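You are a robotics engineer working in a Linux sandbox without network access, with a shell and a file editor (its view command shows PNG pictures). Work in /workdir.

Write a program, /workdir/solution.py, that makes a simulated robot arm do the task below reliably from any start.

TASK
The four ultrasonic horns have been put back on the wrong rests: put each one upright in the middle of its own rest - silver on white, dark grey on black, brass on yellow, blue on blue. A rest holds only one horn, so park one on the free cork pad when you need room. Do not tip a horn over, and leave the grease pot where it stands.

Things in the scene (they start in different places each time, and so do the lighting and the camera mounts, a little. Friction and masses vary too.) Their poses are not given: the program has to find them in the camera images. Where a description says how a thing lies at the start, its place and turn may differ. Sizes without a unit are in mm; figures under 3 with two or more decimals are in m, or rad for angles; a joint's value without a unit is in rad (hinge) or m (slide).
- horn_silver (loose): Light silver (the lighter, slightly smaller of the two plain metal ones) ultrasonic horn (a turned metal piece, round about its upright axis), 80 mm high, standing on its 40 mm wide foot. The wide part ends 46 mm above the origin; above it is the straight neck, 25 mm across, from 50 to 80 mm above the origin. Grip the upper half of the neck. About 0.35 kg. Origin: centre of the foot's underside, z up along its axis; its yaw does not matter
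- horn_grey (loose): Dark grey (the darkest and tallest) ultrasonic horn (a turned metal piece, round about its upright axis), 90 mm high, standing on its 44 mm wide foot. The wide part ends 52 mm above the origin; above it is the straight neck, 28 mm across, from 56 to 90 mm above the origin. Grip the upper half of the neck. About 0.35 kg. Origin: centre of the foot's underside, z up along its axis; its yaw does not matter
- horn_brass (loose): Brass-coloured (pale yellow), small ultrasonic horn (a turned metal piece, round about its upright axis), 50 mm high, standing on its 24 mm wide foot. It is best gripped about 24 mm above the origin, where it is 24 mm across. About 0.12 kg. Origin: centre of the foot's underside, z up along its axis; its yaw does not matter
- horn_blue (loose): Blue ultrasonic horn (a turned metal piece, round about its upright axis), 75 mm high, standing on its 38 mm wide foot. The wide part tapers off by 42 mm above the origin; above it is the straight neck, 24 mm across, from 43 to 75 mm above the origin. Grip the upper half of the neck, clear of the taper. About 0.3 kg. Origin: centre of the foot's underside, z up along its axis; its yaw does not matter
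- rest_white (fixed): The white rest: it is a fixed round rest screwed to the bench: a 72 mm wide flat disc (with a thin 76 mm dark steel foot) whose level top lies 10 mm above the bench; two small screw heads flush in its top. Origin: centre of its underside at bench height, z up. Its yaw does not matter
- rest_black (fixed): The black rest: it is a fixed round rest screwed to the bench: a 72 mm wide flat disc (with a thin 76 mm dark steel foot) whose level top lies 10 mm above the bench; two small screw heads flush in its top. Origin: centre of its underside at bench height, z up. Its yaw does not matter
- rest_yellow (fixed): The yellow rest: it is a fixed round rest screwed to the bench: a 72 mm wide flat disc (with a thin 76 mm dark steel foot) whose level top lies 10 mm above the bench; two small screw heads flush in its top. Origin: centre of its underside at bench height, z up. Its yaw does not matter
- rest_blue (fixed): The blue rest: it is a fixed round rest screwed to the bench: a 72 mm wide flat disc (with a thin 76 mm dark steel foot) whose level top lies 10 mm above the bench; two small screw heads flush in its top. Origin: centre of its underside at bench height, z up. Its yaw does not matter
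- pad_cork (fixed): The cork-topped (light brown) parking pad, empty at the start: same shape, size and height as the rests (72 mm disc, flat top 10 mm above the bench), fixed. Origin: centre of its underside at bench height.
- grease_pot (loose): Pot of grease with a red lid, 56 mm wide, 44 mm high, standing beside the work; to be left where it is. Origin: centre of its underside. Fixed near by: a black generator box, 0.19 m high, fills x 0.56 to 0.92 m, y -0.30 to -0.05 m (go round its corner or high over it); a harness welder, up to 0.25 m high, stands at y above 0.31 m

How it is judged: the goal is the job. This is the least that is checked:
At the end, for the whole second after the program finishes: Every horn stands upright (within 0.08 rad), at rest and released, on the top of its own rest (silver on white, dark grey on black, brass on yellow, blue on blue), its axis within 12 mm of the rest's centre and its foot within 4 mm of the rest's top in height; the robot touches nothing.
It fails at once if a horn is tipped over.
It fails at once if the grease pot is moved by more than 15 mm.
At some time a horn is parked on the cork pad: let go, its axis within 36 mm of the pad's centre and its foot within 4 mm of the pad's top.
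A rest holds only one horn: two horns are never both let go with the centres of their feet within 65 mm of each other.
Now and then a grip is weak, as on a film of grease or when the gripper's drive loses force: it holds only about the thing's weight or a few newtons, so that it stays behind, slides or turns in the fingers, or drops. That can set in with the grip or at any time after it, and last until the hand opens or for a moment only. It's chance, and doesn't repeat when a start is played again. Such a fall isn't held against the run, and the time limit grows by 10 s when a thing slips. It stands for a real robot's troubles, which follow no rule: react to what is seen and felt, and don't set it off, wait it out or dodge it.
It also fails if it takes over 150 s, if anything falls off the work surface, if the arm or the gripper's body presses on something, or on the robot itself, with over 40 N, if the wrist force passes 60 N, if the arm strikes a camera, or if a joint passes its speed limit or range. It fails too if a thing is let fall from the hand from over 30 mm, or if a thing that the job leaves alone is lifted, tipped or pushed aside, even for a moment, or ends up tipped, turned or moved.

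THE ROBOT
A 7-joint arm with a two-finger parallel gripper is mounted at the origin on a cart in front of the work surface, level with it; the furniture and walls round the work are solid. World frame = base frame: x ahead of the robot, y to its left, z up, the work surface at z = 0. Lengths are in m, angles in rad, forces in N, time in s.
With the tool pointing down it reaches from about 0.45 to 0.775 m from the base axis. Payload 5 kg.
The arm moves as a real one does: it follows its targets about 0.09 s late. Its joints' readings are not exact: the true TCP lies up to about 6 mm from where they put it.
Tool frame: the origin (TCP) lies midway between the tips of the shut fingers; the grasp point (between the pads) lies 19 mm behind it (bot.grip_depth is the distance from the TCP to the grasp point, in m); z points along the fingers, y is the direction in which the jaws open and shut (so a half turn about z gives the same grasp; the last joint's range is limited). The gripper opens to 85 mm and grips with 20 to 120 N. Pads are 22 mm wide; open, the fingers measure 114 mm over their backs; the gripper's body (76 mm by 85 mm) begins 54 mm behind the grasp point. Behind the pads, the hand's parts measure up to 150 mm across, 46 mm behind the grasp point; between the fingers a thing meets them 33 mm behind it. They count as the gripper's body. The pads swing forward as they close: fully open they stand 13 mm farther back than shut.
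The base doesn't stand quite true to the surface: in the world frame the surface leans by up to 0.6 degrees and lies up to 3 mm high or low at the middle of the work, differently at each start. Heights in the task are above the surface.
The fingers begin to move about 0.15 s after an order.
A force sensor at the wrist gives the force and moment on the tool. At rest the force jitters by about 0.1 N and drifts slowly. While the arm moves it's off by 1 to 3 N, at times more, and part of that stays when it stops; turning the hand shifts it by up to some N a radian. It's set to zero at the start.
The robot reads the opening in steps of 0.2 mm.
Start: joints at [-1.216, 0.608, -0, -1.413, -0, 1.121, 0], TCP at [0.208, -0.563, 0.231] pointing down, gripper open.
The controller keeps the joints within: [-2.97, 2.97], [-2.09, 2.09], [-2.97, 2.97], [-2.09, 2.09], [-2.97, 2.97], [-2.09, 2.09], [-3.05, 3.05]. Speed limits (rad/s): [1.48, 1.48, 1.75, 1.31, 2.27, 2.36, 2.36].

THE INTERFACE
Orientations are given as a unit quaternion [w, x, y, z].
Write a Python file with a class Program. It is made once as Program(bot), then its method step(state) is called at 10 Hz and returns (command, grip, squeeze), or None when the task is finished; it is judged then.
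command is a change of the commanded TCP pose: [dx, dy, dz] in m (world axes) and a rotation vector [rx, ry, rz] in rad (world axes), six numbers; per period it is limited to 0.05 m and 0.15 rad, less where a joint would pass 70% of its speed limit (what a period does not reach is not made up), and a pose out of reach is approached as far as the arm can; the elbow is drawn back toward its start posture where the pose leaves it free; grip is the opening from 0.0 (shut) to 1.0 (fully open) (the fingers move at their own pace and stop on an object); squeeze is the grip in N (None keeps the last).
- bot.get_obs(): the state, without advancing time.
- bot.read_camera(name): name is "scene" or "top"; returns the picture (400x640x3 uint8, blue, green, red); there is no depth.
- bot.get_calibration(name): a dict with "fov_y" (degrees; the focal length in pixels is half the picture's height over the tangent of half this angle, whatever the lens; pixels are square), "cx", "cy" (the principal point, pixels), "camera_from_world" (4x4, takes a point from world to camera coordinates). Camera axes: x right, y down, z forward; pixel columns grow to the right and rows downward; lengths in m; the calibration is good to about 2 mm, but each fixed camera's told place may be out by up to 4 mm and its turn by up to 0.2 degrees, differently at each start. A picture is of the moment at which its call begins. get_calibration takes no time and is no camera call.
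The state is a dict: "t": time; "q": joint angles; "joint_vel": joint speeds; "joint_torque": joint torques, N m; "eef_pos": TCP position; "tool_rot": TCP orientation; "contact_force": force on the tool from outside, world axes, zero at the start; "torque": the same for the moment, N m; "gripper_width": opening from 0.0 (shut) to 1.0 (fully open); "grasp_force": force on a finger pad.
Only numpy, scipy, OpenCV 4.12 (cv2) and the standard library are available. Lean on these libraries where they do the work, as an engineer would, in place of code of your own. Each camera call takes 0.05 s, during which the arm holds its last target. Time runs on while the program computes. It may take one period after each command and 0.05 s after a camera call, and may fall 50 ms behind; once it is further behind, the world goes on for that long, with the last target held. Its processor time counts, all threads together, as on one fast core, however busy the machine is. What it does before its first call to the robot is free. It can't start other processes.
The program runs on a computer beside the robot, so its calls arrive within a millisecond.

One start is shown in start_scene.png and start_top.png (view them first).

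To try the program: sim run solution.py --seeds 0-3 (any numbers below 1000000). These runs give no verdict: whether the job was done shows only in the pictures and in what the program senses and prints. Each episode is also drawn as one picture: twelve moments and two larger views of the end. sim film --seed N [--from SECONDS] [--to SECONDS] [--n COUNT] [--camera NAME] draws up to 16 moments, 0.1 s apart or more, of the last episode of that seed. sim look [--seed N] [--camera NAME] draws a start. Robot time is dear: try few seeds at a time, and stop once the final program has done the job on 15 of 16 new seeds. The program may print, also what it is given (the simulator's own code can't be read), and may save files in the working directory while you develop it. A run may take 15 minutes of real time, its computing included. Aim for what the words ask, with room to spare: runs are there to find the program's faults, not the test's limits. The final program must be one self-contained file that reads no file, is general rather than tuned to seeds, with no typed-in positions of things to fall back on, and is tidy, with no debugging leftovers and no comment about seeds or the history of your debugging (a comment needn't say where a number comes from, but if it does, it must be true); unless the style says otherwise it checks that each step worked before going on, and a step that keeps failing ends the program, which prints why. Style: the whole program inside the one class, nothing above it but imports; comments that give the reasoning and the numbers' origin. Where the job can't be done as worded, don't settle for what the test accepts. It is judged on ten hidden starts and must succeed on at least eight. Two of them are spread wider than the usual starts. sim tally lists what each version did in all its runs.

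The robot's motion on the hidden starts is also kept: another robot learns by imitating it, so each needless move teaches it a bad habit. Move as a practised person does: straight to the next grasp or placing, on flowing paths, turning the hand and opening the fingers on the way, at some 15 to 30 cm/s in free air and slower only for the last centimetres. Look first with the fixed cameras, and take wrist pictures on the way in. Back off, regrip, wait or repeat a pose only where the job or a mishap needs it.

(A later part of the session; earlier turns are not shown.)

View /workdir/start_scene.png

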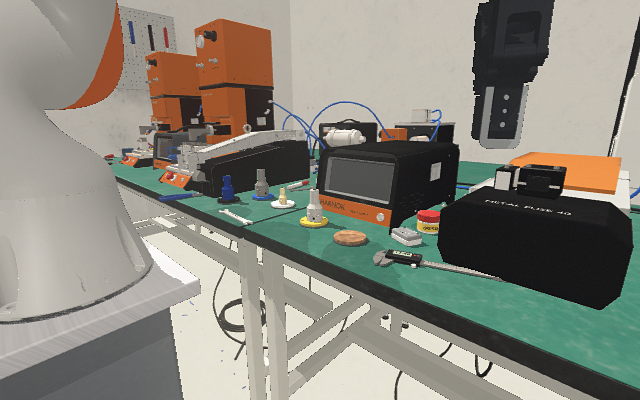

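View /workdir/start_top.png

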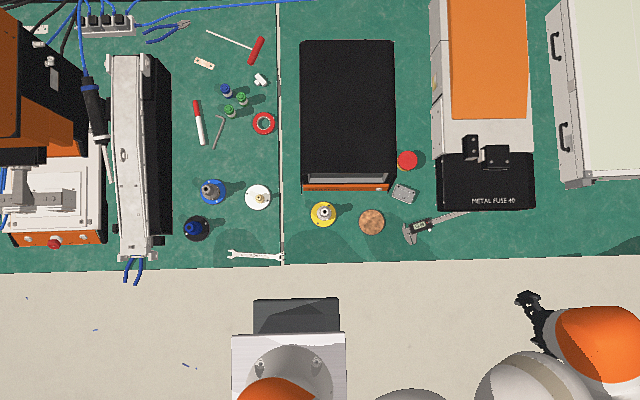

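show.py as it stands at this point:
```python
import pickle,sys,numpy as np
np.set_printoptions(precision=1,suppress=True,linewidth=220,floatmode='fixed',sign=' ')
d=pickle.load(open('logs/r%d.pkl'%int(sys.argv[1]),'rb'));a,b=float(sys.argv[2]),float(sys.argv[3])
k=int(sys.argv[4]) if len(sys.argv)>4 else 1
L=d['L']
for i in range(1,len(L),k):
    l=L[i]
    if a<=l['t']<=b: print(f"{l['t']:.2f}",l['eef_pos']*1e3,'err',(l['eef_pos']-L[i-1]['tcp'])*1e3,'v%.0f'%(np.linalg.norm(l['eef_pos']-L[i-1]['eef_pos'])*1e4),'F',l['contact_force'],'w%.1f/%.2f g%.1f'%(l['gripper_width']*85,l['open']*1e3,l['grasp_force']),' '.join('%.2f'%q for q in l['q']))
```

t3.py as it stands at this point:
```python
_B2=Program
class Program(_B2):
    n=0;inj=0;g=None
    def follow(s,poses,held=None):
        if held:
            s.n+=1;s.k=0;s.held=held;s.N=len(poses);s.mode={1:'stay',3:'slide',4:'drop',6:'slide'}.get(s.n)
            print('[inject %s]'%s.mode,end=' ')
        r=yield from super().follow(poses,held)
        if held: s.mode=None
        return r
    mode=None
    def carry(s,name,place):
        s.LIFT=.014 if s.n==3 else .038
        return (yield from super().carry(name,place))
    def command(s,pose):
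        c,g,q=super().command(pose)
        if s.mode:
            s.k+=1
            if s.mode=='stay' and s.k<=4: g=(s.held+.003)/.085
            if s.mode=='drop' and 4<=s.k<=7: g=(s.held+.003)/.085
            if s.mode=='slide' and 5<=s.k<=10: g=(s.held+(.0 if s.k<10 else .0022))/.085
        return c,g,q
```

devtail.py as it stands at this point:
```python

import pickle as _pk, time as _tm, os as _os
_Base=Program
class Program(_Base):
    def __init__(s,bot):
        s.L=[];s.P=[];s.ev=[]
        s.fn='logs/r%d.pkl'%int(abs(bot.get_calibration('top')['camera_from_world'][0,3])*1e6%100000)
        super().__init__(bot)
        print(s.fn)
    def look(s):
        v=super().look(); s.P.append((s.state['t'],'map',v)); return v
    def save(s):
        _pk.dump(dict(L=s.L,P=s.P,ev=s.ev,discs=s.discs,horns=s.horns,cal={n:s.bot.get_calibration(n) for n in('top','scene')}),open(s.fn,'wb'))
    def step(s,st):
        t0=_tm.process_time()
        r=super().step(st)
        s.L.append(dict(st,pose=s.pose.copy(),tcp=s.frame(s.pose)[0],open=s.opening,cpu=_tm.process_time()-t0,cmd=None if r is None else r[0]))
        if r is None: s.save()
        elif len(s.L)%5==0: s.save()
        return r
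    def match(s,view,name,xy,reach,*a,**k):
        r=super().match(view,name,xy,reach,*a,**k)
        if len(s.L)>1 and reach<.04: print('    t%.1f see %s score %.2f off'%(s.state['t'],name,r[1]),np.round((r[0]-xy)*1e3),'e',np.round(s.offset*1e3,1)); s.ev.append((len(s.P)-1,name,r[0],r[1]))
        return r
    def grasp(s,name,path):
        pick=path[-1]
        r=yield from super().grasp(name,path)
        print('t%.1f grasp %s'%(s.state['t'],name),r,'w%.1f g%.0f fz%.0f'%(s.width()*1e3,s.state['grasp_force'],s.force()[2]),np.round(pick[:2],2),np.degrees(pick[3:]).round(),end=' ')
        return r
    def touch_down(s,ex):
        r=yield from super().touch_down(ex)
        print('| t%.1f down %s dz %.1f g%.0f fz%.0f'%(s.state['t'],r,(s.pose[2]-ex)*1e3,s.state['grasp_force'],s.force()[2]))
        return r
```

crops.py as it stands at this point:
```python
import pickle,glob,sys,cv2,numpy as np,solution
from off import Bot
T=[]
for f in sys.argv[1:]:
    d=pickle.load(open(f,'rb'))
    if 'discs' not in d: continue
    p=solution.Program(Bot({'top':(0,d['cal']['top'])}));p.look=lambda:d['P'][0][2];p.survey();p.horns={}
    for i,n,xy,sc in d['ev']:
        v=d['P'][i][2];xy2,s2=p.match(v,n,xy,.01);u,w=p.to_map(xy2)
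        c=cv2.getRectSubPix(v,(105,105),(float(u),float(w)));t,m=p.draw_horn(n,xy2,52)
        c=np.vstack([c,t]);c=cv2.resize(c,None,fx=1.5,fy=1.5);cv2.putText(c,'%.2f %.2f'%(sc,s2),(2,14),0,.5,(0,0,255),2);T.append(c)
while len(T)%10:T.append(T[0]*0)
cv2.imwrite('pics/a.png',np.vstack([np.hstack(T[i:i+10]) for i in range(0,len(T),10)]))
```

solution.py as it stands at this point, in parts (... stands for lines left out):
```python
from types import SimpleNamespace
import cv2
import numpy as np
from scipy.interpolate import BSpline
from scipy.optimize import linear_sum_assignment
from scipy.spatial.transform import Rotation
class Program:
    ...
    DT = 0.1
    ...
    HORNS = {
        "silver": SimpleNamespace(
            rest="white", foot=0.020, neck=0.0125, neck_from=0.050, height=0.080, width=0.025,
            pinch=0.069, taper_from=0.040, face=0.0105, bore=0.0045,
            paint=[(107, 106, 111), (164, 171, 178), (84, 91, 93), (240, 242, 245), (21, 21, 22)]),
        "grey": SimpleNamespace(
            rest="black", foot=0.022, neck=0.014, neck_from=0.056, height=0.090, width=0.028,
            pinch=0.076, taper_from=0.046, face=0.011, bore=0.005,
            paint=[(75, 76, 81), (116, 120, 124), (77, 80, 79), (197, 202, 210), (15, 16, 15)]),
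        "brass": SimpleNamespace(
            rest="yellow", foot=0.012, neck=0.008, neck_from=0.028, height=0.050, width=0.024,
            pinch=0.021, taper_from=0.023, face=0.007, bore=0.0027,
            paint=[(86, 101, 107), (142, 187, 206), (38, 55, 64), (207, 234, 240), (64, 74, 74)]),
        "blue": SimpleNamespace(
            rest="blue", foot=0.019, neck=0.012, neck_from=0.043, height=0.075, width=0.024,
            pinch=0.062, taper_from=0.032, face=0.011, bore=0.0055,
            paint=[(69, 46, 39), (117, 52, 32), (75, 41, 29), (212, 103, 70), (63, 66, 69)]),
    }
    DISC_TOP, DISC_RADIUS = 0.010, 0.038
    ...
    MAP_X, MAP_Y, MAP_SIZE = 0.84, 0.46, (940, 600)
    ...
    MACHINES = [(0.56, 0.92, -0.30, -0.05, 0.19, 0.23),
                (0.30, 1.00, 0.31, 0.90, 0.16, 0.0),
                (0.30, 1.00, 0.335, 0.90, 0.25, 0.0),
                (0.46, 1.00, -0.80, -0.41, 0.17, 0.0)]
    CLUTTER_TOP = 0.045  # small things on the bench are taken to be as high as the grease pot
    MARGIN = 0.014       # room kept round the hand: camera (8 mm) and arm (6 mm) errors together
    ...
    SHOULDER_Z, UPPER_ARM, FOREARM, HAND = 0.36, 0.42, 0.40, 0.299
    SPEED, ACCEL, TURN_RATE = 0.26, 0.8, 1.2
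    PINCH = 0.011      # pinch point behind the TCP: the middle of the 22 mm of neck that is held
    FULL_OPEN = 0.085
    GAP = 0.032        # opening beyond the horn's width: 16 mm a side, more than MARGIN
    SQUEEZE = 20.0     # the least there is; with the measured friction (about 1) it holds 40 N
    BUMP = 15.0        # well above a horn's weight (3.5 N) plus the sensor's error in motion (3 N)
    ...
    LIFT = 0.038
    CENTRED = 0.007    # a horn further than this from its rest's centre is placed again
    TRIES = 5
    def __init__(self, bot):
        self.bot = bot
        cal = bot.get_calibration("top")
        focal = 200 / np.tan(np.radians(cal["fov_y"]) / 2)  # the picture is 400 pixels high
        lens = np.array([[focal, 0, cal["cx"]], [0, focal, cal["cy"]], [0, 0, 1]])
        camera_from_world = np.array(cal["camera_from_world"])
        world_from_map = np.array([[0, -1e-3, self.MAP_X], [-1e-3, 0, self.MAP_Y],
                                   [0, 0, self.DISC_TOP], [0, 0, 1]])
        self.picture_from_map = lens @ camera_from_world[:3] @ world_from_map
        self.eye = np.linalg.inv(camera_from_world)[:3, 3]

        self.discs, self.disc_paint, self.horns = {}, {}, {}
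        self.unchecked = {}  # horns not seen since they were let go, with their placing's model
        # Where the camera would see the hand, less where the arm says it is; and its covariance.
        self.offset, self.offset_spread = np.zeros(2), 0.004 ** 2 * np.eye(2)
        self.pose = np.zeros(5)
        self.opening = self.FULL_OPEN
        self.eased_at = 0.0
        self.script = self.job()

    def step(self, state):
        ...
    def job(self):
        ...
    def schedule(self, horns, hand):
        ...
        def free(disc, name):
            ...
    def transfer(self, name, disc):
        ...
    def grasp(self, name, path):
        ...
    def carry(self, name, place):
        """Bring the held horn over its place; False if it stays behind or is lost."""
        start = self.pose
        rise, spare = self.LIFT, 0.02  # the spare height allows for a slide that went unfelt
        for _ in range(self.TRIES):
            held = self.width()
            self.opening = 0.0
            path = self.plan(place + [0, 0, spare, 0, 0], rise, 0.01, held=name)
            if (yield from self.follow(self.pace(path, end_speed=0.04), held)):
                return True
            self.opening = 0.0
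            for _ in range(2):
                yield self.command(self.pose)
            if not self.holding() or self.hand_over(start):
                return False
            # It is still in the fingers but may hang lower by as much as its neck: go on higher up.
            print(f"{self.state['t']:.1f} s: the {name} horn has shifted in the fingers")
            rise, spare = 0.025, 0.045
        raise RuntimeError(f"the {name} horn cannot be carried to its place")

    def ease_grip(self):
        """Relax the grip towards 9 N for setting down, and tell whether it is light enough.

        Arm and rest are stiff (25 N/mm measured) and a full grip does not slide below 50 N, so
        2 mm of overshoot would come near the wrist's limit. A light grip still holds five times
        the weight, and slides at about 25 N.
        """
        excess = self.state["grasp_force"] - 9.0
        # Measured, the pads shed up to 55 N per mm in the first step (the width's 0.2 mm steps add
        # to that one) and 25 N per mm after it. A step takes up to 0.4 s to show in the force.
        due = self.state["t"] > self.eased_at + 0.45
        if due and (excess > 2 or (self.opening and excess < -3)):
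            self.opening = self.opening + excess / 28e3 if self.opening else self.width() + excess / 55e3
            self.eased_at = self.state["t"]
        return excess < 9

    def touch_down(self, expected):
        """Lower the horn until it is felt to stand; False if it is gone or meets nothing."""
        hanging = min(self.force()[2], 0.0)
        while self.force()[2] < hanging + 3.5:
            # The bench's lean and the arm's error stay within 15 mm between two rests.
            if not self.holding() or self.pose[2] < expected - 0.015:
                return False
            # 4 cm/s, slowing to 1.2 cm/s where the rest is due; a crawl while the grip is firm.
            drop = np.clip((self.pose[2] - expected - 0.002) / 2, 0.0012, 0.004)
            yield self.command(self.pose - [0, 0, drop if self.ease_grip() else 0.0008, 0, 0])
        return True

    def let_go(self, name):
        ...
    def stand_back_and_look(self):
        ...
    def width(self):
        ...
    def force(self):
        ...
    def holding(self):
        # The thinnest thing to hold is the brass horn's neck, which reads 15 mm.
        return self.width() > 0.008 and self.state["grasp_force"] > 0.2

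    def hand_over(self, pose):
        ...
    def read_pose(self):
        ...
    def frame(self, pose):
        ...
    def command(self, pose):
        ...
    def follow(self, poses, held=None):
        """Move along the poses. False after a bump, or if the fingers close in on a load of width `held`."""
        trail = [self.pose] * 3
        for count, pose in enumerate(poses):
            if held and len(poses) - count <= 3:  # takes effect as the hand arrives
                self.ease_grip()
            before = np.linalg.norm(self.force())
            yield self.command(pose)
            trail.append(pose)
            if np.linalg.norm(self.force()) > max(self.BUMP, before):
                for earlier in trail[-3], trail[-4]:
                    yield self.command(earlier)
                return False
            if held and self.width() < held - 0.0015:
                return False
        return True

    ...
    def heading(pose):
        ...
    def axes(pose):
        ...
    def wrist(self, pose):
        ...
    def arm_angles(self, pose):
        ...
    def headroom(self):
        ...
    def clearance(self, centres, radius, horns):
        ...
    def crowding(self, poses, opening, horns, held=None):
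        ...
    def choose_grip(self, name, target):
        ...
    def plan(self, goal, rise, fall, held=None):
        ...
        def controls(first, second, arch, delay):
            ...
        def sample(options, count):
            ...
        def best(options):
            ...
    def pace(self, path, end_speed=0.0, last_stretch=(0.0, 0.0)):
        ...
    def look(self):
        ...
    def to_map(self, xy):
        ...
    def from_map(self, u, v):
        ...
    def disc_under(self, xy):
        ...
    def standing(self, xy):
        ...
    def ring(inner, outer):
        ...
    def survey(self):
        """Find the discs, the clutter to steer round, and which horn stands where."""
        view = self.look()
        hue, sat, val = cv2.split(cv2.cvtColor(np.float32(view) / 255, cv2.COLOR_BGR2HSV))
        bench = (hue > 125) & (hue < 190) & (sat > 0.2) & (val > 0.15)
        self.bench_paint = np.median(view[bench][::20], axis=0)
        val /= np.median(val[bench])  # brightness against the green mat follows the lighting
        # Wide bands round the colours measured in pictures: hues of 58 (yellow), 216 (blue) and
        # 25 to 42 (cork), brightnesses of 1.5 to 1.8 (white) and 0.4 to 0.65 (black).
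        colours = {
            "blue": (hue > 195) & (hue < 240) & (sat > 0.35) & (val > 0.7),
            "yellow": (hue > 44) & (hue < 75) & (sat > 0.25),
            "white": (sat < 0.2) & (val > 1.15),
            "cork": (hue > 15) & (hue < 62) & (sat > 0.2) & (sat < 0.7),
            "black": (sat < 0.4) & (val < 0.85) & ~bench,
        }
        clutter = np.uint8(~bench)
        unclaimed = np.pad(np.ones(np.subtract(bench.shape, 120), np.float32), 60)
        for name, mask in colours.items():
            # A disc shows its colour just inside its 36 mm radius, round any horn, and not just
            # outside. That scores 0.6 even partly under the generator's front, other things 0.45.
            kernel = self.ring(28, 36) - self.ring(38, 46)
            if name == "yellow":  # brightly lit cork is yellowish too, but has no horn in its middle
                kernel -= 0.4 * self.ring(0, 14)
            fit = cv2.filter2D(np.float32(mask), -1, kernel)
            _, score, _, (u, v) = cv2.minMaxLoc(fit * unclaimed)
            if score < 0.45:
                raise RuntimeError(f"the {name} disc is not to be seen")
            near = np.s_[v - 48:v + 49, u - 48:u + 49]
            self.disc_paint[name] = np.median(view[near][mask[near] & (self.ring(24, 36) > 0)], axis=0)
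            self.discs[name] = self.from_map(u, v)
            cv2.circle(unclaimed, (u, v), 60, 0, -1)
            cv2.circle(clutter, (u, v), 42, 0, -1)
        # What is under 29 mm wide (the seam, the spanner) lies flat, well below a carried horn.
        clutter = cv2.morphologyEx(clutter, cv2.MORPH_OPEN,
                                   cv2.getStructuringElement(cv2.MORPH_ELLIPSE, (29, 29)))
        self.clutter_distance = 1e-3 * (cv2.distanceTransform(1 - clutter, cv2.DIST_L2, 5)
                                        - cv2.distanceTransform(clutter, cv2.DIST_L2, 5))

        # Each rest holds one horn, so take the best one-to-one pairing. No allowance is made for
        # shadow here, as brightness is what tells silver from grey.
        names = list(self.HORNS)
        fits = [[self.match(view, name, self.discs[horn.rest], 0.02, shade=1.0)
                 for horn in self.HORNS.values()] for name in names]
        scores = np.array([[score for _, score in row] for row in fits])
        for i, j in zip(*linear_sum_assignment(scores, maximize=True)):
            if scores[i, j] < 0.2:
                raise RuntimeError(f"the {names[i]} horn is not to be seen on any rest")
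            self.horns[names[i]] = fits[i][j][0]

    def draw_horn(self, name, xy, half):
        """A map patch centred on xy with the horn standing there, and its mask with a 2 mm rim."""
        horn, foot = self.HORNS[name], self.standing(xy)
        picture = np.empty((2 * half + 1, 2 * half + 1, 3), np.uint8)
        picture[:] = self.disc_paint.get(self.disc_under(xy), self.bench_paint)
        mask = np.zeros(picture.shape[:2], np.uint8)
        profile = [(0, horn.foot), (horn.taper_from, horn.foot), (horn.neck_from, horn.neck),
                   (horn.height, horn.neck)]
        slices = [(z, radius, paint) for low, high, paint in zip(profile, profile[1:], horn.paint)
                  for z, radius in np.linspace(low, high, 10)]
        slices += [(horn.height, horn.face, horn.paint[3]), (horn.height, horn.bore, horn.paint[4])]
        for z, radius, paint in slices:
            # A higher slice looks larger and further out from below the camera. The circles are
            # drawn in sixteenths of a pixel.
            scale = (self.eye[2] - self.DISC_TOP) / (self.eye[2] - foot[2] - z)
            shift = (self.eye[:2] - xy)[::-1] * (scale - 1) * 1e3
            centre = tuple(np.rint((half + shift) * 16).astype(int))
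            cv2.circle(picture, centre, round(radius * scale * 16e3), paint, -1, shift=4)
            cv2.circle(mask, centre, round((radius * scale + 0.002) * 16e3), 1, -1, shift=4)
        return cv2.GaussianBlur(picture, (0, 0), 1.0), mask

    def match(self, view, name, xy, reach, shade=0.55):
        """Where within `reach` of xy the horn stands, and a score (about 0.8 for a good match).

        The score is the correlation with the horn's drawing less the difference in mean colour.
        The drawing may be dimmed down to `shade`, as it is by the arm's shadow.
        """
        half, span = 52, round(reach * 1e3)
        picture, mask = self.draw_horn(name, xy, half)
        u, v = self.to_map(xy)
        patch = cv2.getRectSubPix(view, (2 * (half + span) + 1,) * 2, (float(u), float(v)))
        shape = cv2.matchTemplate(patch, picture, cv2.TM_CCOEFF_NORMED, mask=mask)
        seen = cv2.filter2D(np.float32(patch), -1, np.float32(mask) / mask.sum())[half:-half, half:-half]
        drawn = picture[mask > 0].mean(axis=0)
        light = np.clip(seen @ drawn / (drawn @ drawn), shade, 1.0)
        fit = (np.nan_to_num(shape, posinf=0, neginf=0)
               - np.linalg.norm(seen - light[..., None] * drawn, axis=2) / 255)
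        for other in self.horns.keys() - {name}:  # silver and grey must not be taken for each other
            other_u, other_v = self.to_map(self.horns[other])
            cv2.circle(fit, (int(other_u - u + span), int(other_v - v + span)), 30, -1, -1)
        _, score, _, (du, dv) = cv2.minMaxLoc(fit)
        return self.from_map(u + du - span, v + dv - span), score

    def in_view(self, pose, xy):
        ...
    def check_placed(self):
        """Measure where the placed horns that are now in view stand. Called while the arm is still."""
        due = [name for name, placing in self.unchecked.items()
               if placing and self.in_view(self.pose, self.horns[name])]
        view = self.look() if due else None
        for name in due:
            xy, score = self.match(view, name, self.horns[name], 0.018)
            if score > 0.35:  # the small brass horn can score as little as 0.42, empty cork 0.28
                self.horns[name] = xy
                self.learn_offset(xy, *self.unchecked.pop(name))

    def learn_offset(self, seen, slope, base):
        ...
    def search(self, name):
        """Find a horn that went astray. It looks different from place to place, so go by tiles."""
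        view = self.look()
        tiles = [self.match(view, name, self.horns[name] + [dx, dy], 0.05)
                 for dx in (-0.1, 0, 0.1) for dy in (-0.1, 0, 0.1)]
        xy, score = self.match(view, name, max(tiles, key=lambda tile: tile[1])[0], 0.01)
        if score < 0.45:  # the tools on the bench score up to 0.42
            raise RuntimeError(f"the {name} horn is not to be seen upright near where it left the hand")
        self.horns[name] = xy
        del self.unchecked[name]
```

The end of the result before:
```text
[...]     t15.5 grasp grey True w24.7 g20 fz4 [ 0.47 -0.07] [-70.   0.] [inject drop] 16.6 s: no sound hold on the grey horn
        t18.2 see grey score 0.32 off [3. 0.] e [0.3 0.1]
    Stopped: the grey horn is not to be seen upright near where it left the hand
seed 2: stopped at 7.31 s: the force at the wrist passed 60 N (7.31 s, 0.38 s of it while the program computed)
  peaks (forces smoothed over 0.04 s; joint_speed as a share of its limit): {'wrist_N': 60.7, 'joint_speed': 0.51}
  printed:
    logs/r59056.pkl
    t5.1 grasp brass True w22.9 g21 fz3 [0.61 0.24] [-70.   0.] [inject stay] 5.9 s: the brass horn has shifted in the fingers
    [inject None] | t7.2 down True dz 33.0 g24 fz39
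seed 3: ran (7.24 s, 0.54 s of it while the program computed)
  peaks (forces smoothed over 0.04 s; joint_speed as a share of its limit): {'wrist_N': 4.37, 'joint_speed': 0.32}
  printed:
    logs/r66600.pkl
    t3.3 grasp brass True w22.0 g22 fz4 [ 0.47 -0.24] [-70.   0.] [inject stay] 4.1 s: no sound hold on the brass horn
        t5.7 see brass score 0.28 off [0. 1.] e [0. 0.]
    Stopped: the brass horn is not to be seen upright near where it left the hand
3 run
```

```bash
cd /workdir; python3 show.py 59056 5.0 7.5 | cut -c1-100;python3 show.py 71793 15.4 17 | cut -c1-100; python3 - <<'E'
import pickle,cv2,numpy as np
T=[]
for f in (71793,66600):
    d=pickle.load(open(f'/workdir/logs/r{f}.pkl','rb'));T.append(d['P'][-1][2][150:520,200:900]);print(d['horns'])
cv2.imwrite('/workdir/pics/a.png',cv2.resize(np.vstack(T),None,fx=1.6,fy=1.6))
E
```

View /workdir/pics/a.png

```text
5.03 [ 613.0  243.0   20.1] err [ 0.0  0.0  0.1] v1 F [ 0.1 -0.4  4.2] w22.9/0.00 g20.7 0.34 1.02 0.
5.12 [ 613.0  243.0   20.1] err [ 0.0  0.0  0.1] v0 F [-0.0 -0.3  2.6] w22.9/0.00 g20.7 0.34 1.02 0.
5.22 [ 612.9  243.0   21.1] err [-0.2 -0.1 -2.7] v10 F [-0.2 -0.2 -2.3] w22.9/0.00 g20.4 0.35 1.01 0
5.33 [ 612.8  242.9   26.6] err [-0.2 -0.1 -8.0] v55 F [ 0.3 -0.2 -1.2] w25.7/0.00 g0.0 0.35 1.01 0.
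5.42 [ 612.6  242.9   37.9] err [  0.4   0.1 -10.5] v113 F [-0.1  0.6 -0.7] w25.9/0.00 g0.0 0.35 0.9
5.53 [ 611.2  242.4   49.3] err [ 2.7  0.8 -5.7] v115 F [-0.5  0.1  0.8] w25.9/0.00 g0.0 0.35 0.97 0
5.62 [ 605.5  240.7   55.2] err [ 7.8  2.4 -2.3] v83 F [ 1.4  0.3  0.7] w25.9/0.00 g0.1 0.35 0.95 0.
5.72 [ 593.4  237.0   57.5] err [12.9  4.0 -0.6] v129 F [ 1.9  0.0  1.5] w20.0/0.00 g0.2 0.35 0.92 0
5.83 [ 581.9  233.5   58.0] err [ 1.4  0.4 -0.1] v120 F [-2.1 -1.0 -0.5] w15.7/0.00 g16.4 0.35 0.90 
5.92 [ 580.6  233.1   58.1] err [ 0.1  0.0 -0.0] v14 F [-0.7 -0.3 -0.8] w15.7/0.00 g16.3 0.35 0.89 0
6.03 [ 580.3  233.0   59.0] err [-0.2 -0.1 -2.5] v10 F [ 0.1  0.1 -1.8] w15.1/0.00 g16.5 0.36 0.89 0
6.12 [ 580.2  232.9   64.3] err [-0.2 -0.1 -7.5] v52 F [ 0.1 -0.3 -2.4] w15.1/0.00 g16.5 0.36 0.88 0
6.22 [ 579.7  232.8   73.3] err [ 1.1  0.3 -6.6] v91 F [ 0.4  0.0 -1.2] w15.1/0.00 g16.6 0.36 0.87 0
6.33 [ 576.7  231.9   79.9] err [ 4.8  1.5 -2.6] v73 F [ 1.0  0.1 -0.7] w15.1/0.00 g16.6 0.36 0.85 0
6.42 [ 568.1  229.3   82.3] err [10.1  3.1 -0.8] v93 F [ 1.3 -0.1 -1.3] w15.1/0.00 g16.6 0.36 0.83 0
6.53 [ 553.2  224.8   82.8] err [ 14.2   4.3   0.0] v156 F [ 1.6 -0.5 -1.9] w15.1/0.00 g16.6 0.36 0.
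6.62 [ 535.0  219.2   81.7] err [ 14.0   4.3   1.9] v190 F [-0.2 -0.9 -0.9] w15.1/15.24 g16.6 0.36 0
6.72 [ 519.0  214.3   78.7] err [ 9.3  2.9  2.7] v171 F [-0.3  0.6 -1.7] w15.1/15.24 g16.5 0.37 0.75
6.83 [ 509.2  211.3   74.8] err [ 3.9  1.2  3.1] v109 F [-0.5 -0.4 -0.8] w15.1/15.24 g16.5 0.37 0.74
15.43 [469.1 -69.0  74.9] err [ 0.1  0.0 -0.1] v1 F [-0.0  0.6  8.2] w24.7/0.00 g22.9 -0.14 0.62 -0.
15.53 [469.0 -69.0  75.0] err [ 0.0  0.0 -0.0] v1 F [-0.4  0.0  3.7] w24.7/0.00 g19.8 -0.14 0.62 -0.
15.63 [468.9 -69.0  76.0] err [-0.2  0.0 -2.5] v10 F [-0.2 -0.1 -4.1] w24.7/0.00 g19.7 -0.14 0.62 -0
15.73 [468.7 -69.3  80.5] err [ 0.1  0.9 -5.9] v46 F [ 0.1  1.1 -4.4] w24.7/0.00 g19.7 -0.14 0.61 -0
15.83 [467.9 -72.4  87.2] err [ 1.6  5.2 -4.4] v74 F [ 0.4  1.0 -2.9] w24.7/0.00 g19.8 -0.15 0.59 -0
15.93 [465.1 -81.4  92.8] err [ 3.3 10.6 -4.5] v110 F [ 0.6  1.5 -2.6] w24.7/0.00 g19.7 -0.17 0.58 -
16.03 [460.2 -97.3  98.5] err [ 5.1 15.6 -4.3] v176 F [-0.3  0.8 -0.1] w27.5/0.00 g0.0 -0.20 0.57 -0
16.13 [ 453.6 -118.5  102.9] err [ 5.8 17.4 -1.9] v226 F [-0.9  0.2 -0.2] w27.7/0.00 g0.0 -0.25 0.56
16.23 [ 446.4 -141.2  104.7] err [ 5.8 17.5 -0.3] v239 F [-0.1  0.9  0.0] w27.7/0.00 g0.0 -0.30 0.55
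16.33 [ 439.6 -162.6  104.9] err [  4.7  14.2   0.0] v224 F [ 0.1 -0.6  0.6] w27.7/0.00 g0.0 -0.35 0
16.43 [ 434.3 -178.9  104.6] err [ 3.0  9.3  0.4] v172 F [-0.2 -0.4  0.2] w21.8/0.00 g0.0 -0.38 0.55
16.53 [ 431.5 -187.3  104.1] err [ 0.2  0.9 -0.0] v88 F [-0.6 -0.9 -0.2] w6.9/0.00 g0.0 -0.40 0.56 -
16.63 [ 431.3 -188.1  104.1] err [-0.0  0.0 -0.1] v9 F [ 0.2  0.4 -0.0] w0.0/60.00 g0.0 -0.40 0.56 -
16.73 [ 431.3 -188.1  104.1] err [-0.0  0.0 -0.1] v0 F [ 0.1  0.3  0.4] w0.0/60.00 g0.0 -0.40 0.56 -
16.83 [ 431.3 -188.1  104.1] err [-0.0  0.0 -0.1] v0 F [-0.1  0.3 -0.0] w5.9/60.00 g0.0 -0.40 0.56 -
16.93 [ 431.3 -188.2  104.1] err [-0.0 -0.0 -0.1] v0 F [ 0.1  0.4  0.1] w20.6/60.00 g0.0 -0.40 0.56 
{'silver': array([0.595, 0.095]), 'grey': array([ 0.43156229, -0.18806094]), 'brass': array([0.527, 0.23 ]), 'blue': array([0.429, 0.176])}
{'silver': array([0.52 , 0.174]), 'grey': array([0.64 , 0.102]), 'brass': array([ 0.46466537, -0.20145616]), 'blue': array([0.426, 0.235])}
```

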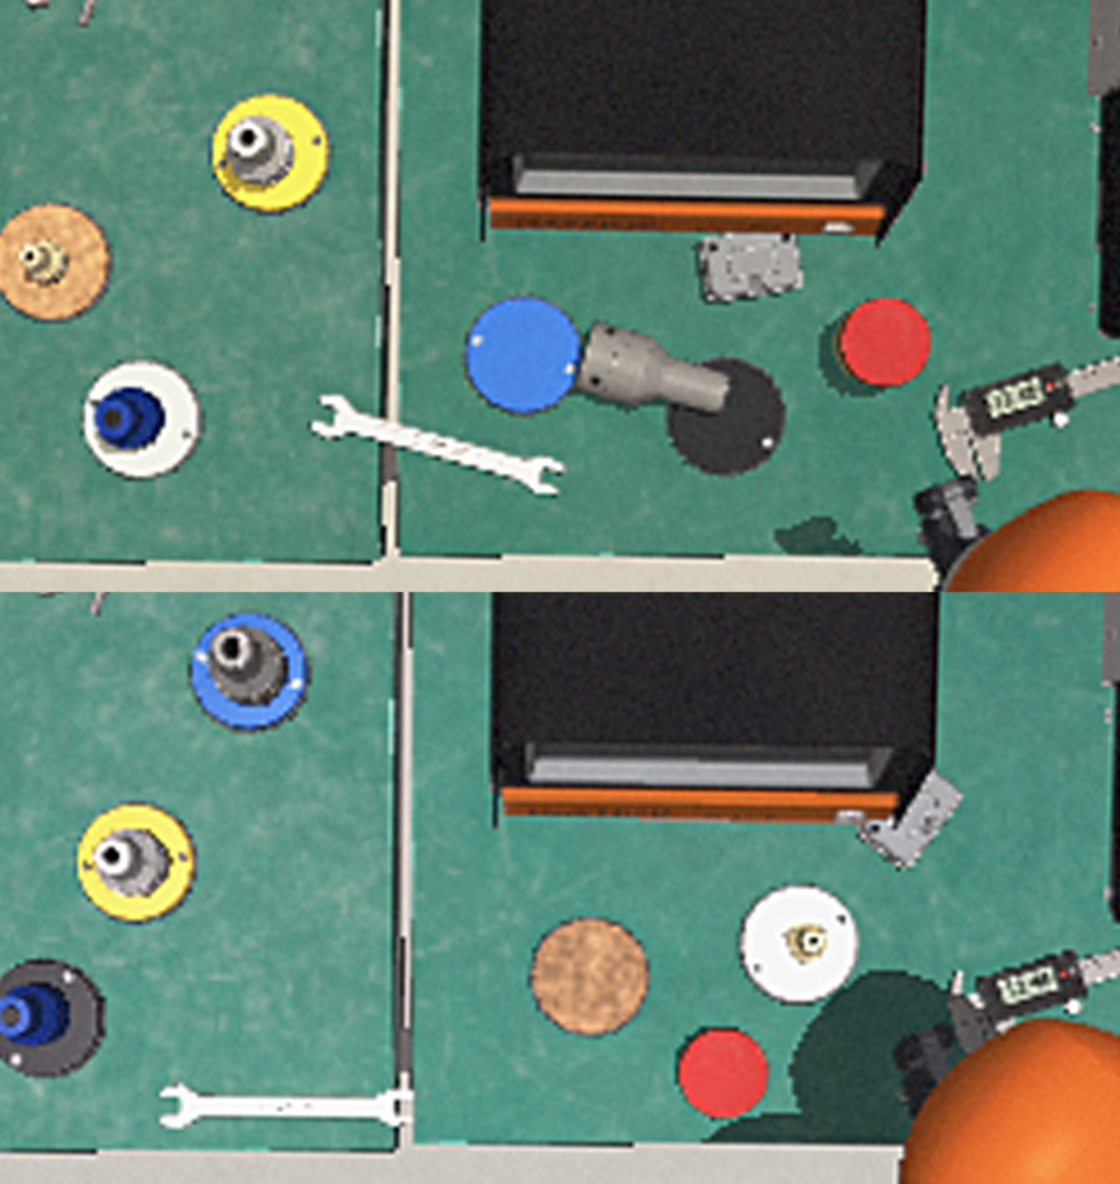

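```bash
cd /workdir; python3 - <<'E'
s=open('solution.py').read()
def rep(a,b):
    global s
    assert s.count(a)==1,a
    s=s.replace(a,b)
rep("        self.eased_at = 0.0\n","        self.eased_at = 0.0\n        self.shifted = False  # whether the held horn is known to have moved in the fingers\n")
rep('''        start = self.pose
        rise, spare''','''        start, self.shifted = self.pose, False
        rise, spare''')
rep('''                return True
            self.opening = 0.0
''','''                return True
            self.opening, self.shifted = 0.0, True
''')
rep('''            # 4 cm/s, slowing to 1.2 cm/s where the rest is due; a crawl while the grip is firm.
            drop = np.clip((self.pose[2] - expected - 0.002) / 2, 0.0012, 0.004)
            yield self.command(self.pose - [0, 0, drop if self.ease_grip() else 0.0008, 0, 0])
''','''            # 4 cm/s, slowing to 1.2 cm/s where the rest is due. A horn that has shifted may wedge
            # instead of sliding; then, as with a firm grip, only a crawl keeps the force low.
            if not self.shifted and self.ease_grip():
                drop = np.clip((self.pose[2] - expected - 0.002) / 2, 0.0012, 0.004)
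            else:
                drop = 0.0008
            yield self.command(self.pose - [0, 0, drop, 0, 0])
''')
rep("return excess < 9","return excess < 8")
rep("if held and len(poses) - count <= 3:  # takes effect as the hand arrives","if held and not self.shifted and len(poses) - count <= 3:  # takes effect on arrival")
rep("if held and self.width() < held - 0.0015:","if held and (self.width() < held - 0.0015 or not self.holding()):")
rep('''False after a bump, or if the fingers close in on a load of width `held`."""''','''False after a bump, or if a load gripped at width `held` slips."""''')
rep('''    def draw_horn(self, name, xy, half):
        """A map patch centred on xy with the horn standing there, and its mask with a 2 mm rim."""
        horn, foot = self.HORNS[name], self.standing(xy)
''','''    def draw_horn(self, name, xy, disc, half):
        """A map patch of the horn at xy on a disc (None: the bench), and its mask with a 2 mm rim."""
        horn, foot = self.HORNS[name], self.DISC_TOP if disc else 0.0
''')
rep("self.disc_paint.get(self.disc_under(xy), self.bench_paint)","self.disc_paint[disc] if disc else self.bench_paint")
rep("(self.eye[2] - foot[2] - z)","(self.eye[2] - foot - z)")
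rep("def match(self, view, name, xy, reach, shade=0.55):","def match(self, view, name, xy, reach, disc, shade=0.55):")
rep("self.draw_horn(name, xy, half)","self.draw_horn(name, xy, disc, half)")
rep("0.02, shade=1.0)","0.02, horn.rest, shade=1.0)")
rep("self.match(view, name, self.horns[name], 0.018)","self.match(view, name, self.horns[name], 0.018, self.disc_under(self.horns[name]))")
rep('''        """Find a horn that went astray. It looks different from place to place, so go by tiles."""''','''        """Find a horn that went astray. Its look depends on the place: try discs and bench tiles."""''')
rep('''        tiles = [self.match(view, name, self.horns[name] + [dx, dy], 0.05)
                 for dx in (-0.1, 0, 0.1) for dy in (-0.1, 0, 0.1)]
        xy, score = self.match(view, name, max(tiles, key=lambda tile: tile[1])[0], 0.01)
''','''        finds = [self.match(view, name, self.horns[name] + [dx, dy], 0.05, None)
                 for dx in (-0.1, 0, 0.1) for dy in (-0.1, 0, 0.1)]
        finds += [self.match(view, name, centre, 0.035, disc) for disc, centre in self.discs.items()]
        xy, _ = max(finds, key=lambda find: find[1])
        xy, score = self.match(view, name, xy, 0.01, self.disc_under(xy))
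''')
rep('''        return self.width() > 0.008 and self.state["grasp_force"] > 0.2''','''        return self.width() > 0.008 and self.state["grasp_force"] > 0.2''')
open('solution.py','w').write(s)
E
sed -i 's/if len(s.L)>1 and reach<.04:/if len(s.L)>1 and reach<.03:/' devtail.py
sed -i "s/p.match(v,n,xy,.01)/p.match(v,n,xy,.01,p.disc_under(xy))/; s/p.draw_horn(n,xy2,52)/p.draw_horn(n,xy2,p.disc_under(xy2),52)/" crops.py
cat > t3.py <<'E'
_B2=Program
class Program(_B2):
    n=0;mode=None
    def carry(s,name,place):
        s.n+=1;m={1:'stay',3:'slide',4:'bench',6:'slide',7:'bench',9:'stay'}.get(s.n);print('[inject %s]'%m,end=' ')
        if m=='bench':
            G=np.array([[x,y,0,*s.pose[3:]] for x in np.arange(.42,.66,.01) for y in np.arange(-.25,.25,.01)]);G[:,2]=s.HORNS[name].pinch+.012
            ok=(s.crowding(G,.056,s.horns.keys()-{name})<=0)&(np.min([np.linalg.norm(G[:,:2]-c,axis=1) for c in s.discs.values()],0)>.075)&(s.clutter_distance[s.to_map(G[:,:2])[::-1]]>.05)&(G[:,0]>.47)
            G=G[ok];g=G[np.linalg.norm(G[:,:2]-s.pose[:2],axis=1).argmin()]
            for p in s.pace(s.plan(g,.038,.03,name)): yield s.command(p)
            s.opening=.05
            for _ in range(5): yield s.command(s.pose)
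            for p in s.pace(np.linspace(s.pose,s.pose+[0,0,.06,0,0],20)): yield s.command(p)
            for p in s.pace(np.linspace(s.pose,s.pose+[.01,.04,0,0,0],20)): yield s.command(p)
            return False
        s.mode=m;s.k=0;s.held=s.width()
        r=yield from super().carry(name,place)
        s.mode=None
        return r
    def command(s,pose):
        c,g,q=super().command(pose)
        if s.mode:
            s.k+=1
            if s.mode=='stay' and s.k<=2: g=(s.held+.003)/.085
            if s.mode=='slide' and 5<=s.k<=10: g=(s.held+(.0 if s.k<9 else .00085))/.085
        return c,g,q
E
cat solution.py devtail.py t3.py > dev.py; sim run dev.py --seeds 1-3 | grep -v drawn
```

```text
seed 1: ran (43.45 s, 0.85 s of it while the program computed)
  peaks (forces smoothed over 0.04 s; joint_speed as a share of its limit): {'wrist_N': 24.71, 'joint_speed': 0.54}
  printed:
    logs/r71793.pkl
    t3.3 grasp brass True w22.4 g22 fz3 [ 0.43 -0.2 ] [-70.   0.] [inject stay] 3.7 s: no sound hold on the brass horn
    | t3.9 down True dz 15.1 g22 fz12
    t4.9 grasp brass True w22.6 g21 fz5 [ 0.43 -0.2 ] [-70.   0.] [inject None] | t8.3 down True dz -1.5 g11 fz15
        t10.7 see brass score 0.60 off [-1.  2.] e [0. 0.]
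    t11.2 grasp grey True w24.9 g19 fz5 [ 0.47 -0.07] [-70.   0.] [inject slide] | t13.2 down True dz -0.1 g11 fz1
        t15.8 see grey score 0.85 off [1. 1.] e [-0.2 -0.1]
    t16.2 grasp blue True w23.1 g21 fz3 [0.43 0.18] [-70.   0.] [inject bench] 19.0 s: no sound hold on the blue horn
        t20.1 see blue score 0.76 off [1. 2.] e [0.3 0.1]
    t22.2 grasp blue True w23.3 g21 fz3 [0.47 0.11] [-70.   0.] [inject None] | t24.6 down True dz -1.5 g11 fz20
        t26.6 see blue score 0.82 off [0. 0.] e [0.3 0.1]
    t27.0 grasp silver True w22.0 g21 fz2 [0.59 0.09] [-70.   0.] [inject slide] | t29.4 down True dz -0.6 g12 fz13
    t31.6 grasp brass True w22.4 g22 fz3 [0.53 0.23] [-70.   0.] [inject bench] 34.4 s: no sound hold on the brass horn
        t35.8 see silver score 0.78 off [-1.  0.] e [0.3 0.1]
        t35.8 see brass score 0.70 off [0. 1.] e [0.1 0. ]
    t38.3 grasp brass True w22.4 g22 fz2 [0.6  0.21] [-70.   0.] [inject None] | t40.5 down True dz -1.5 g11 fz18
        t42.1 see brass score 0.69 off [0. 0.] e [0.1 0. ]
    Every horn stands in the middle of its own rest.
seed 2: ran (43.89 s, 0.94 s of it while the program computed)
  peaks (forces smoothed over 0.04 s; joint_speed as a share of its limit): {'wrist_N': 31.13, 'joint_speed': 0.56}
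  printed:
    logs/r59056.pkl
    t5.2 grasp brass True w22.9 g21 fz3 [0.61 0.24] [-70.   0.] [inject stay] 5.5 s: no sound hold on the brass horn
    | t5.8 down True dz 13.8 g20 fz10
    t6.7 grasp brass True w22.9 g21 fz2 [0.61 0.24] [-70.   0.] [inject None] | t8.9 down True dz -2.7 g12 fz26
    t11.2 grasp grey True w25.1 g20 fz4 [0.6 0.1] [-70.   0.] [inject slide] | t13.6 down True dz 0.3 g13 fz13
        t15.8 see brass score 0.75 off [4. 1.] e [0. 0.]
        t15.8 see grey score 0.83 off [1. 1.] e [3.1 1.1]
    t16.2 grasp blue True w23.1 g21 fz4 [0.47 0.02] [-70.   0.] [inject bench] 19.0 s: no sound hold on the blue horn
        t20.1 see blue score 0.72 off [0. 1.] e [3.6 1.3]
    t22.3 grasp blue True w23.3 g21 fz4 [ 0.53 -0.01] [-70.   0.] [inject None] | t24.4 down True dz -0.3 g12 fz27
        t26.5 see blue score 0.84 off [0. 2.] e [3.6 1.3]
    t27.0 grasp silver True w22.4 g20 fz3 [ 0.52 -0.12] [-30.   0.] [inject slide] | t29.4 down True dz -0.9 g13 fz24
        t31.4 see silver score 0.78 off [0. 1.] e [3.8 1.4]
    t31.8 grasp brass True w22.6 g21 fz4 [0.51 0.21] [-10.   0.] [inject bench] 34.6 s: no sound hold on the brass horn
        t35.8 see brass score 0.76 off [0. 1.] e [3.6 2.1]
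    t38.0 grasp brass True w22.6 g21 fz5 [0.54 0.14] [-10.   0.] [inject None] | t40.9 down True dz -3.9 g12 fz26
        t42.5 see brass score 0.62 off [ 1. -1.] e [3.6 2.1]
    Every horn stands in the middle of its own rest.
seed 3: ran (21.24 s, 0.64 s of it while the program computed)
  peaks (forces smoothed over 0.04 s; joint_speed as a share of its limit): {'wrist_N': 56.37, 'joint_speed': 0.36}
  printed:
    logs/r66600.pkl
    t3.3 grasp brass True w22.0 g22 fz3 [ 0.47 -0.24] [-70.   0.] [inject stay] 3.7 s: no sound hold on the brass horn
    | t3.9 down True dz 14.8 g21 fz11
    t4.9 grasp brass True w22.0 g22 fz3 [ 0.47 -0.24] [-70.   0.] [inject None] | t7.1 down True dz -1.5 g11 fz19
        t9.5 see brass score 0.55 off [0. 1.] e [0. 0.]
    t10.0 grasp silver True w22.6 g19 fz3 [0.52 0.17] [-70.   0.] [inject slide] | t13.4 down True dz -2.7 g11 fz9
    t15.6 grasp brass True w22.0 g22 fz5 [ 0.45 -0.11] [-70.   0.] [inject bench] 18.4 s: no sound hold on the brass horn
        t19.6 see silver score 0.79 off [1. 0.] e [0.3 0.1]
        t19.6 see brass score 0.31 off [-1.  1.] e [0.6 0.2]
    Stopped: the brass horn is not to be seen upright near where it left the hand
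3 run
```

```bash
cd /workdir; python3 - <<'E'
import pickle,cv2,numpy as np
d=pickle.load(open(f'/workdir/logs/r66600.pkl','rb'));print(d['horns'],d['ev'][-1])
print([(round(l['t'],1),l['contact_force'].round()) for l in d['L'] if np.linalg.norm(l['contact_force'])>14])
cv2.imwrite('/workdir/pics/a.png',cv2.resize(d['P'][-1][2][150:520,200:900],None,fx=2,fy=2))
E
python3 show.py 66600 16.2 18 | cut -c1-100
```

View /workdir/pics/a.png

```text
{'silver': array([ 0.472, -0.239]), 'grey': array([0.64 , 0.102]), 'brass': array([5.00257115e-01, 9.35822228e-05]), 'blue': array([0.426, 0.235])} (3, 'brass', array([ 0.515, -0.024]), 0.30792747834095197)
[(4.0, array([-3.,  2., 22.])), (7.1, array([-4., -0., 19.])), (7.2, array([-4., -1., 24.])), (13.5, array([-4.,  2., 23.])), (16.9, array([-7., -4., 44.])), (17.0, array([-11.,  -6.,  56.])), (17.1, array([-10.,  -5.,  48.])), (17.2, array([-4., -2., 20.]))]
16.27 [469.7 -74.4  57.5] err [ -8.3 -14.5   0.9] v189 F [-0.4 -1.4  6.2] w10.6/0.00 g19.8 -0.16 0.6
16.37 [479.8 -57.5  55.6] err [ -6.0 -10.4   2.5] v198 F [ 0.3  0.1 -0.9] w10.4/0.00 g19.1 -0.12 0.6
16.47 [486.3 -46.3  51.7] err [-2.9 -4.9  3.7] v136 F [ 0.3  0.8 -0.5] w2.2/0.00 g0.0 -0.09 0.69 -0.
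16.57 [489.3 -41.4  44.8] err [-0.6 -1.3  8.1] v90 F [ 0.8  0.5  0.9] w0.0/0.00 g0.0 -0.08 0.71 -0.0
16.67 [490.0 -40.1  34.1] err [-0.0 -0.1  8.4] v108 F [-0.3 -0.4  0.2] w0.0/0.00 g0.0 -0.08 0.73 -0.
16.77 [489.9 -40.0  25.4] err [-0.1  0.0  3.4] v87 F [-1.1 -0.8 -0.1] w-0.0/50.00 g0.5 -0.08 0.75 -0
16.87 [490.2 -40.2  22.7] err [ 0.2 -0.2  0.7] v27 F [-7.1 -3.5 43.6] w-0.0/50.00 g22.2 -0.08 0.75 -
16.97 [490.3 -40.4  22.8] err [ 0.3 -0.4  0.8] v3 F [-11.5  -6.3  56.2] w5.7/50.00 g28.2 -0.08 0.75 
17.07 [490.5 -40.5  22.9] err [ 0.5 -0.5  0.9] v2 F [-9.8 -5.0 48.5] w20.6/50.00 g24.4 -0.08 0.75 -0
17.17 [490.4 -40.3  22.6] err [ 0.4 -0.3  0.6] v4 F [-4.2 -2.0 20.5] w35.5/50.00 g10.3 -0.08 0.75 -0
17.27 [490.1 -40.0  22.1] err [ 0.1 -0.0  0.1] v7 F [ 0.1  0.0 -0.3] w49.4/50.00 g0.2 -0.08 0.76 -0.
17.37 [489.9 -40.0  23.0] err [-0.1  0.0 -2.4] v10 F [-0.2 -0.2 -0.8] w50.0/50.00 g0.0 -0.08 0.75 -0
17.47 [489.8 -40.0  28.2] err [-0.2  0.0 -7.2] v52 F [ 0.0 -0.4 -1.8] w50.0/50.00 g0.0 -0.08 0.74 -0
17.57 [489.9 -40.0  39.7] err [ -0.1   0.0 -12.3] v115 F [-0.4  0.2 -1.4] w50.0/50.00 g0.0 -0.08 0.7
17.67 [490.0 -40.0  55.8] err [  0.0   0.0 -12.9] v161 F [ 0.4 -0.9 -0.5] w50.0/50.00 g0.0 -0.08 0.6
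17.77 [490.2 -40.0  70.3] err [ 0.2 -0.0 -8.3] v145 F [ 0.8  0.0  0.3] w50.0/50.00 g0.0 -0.08 0.66 -
17.87 [490.2 -40.0  78.8] err [ 0.2 -0.0 -3.2] v85 F [-0.5  0.5  0.3] w50.0/50.00 g0.0 -0.08 0.64 -0
17.97 [490.4 -39.0  81.6] err [-0.4 -2.3 -0.4] v30 F [-0.0 -1.0  0.4] w50.0/50.00 g0.0 -0.08 0.63 -0
```

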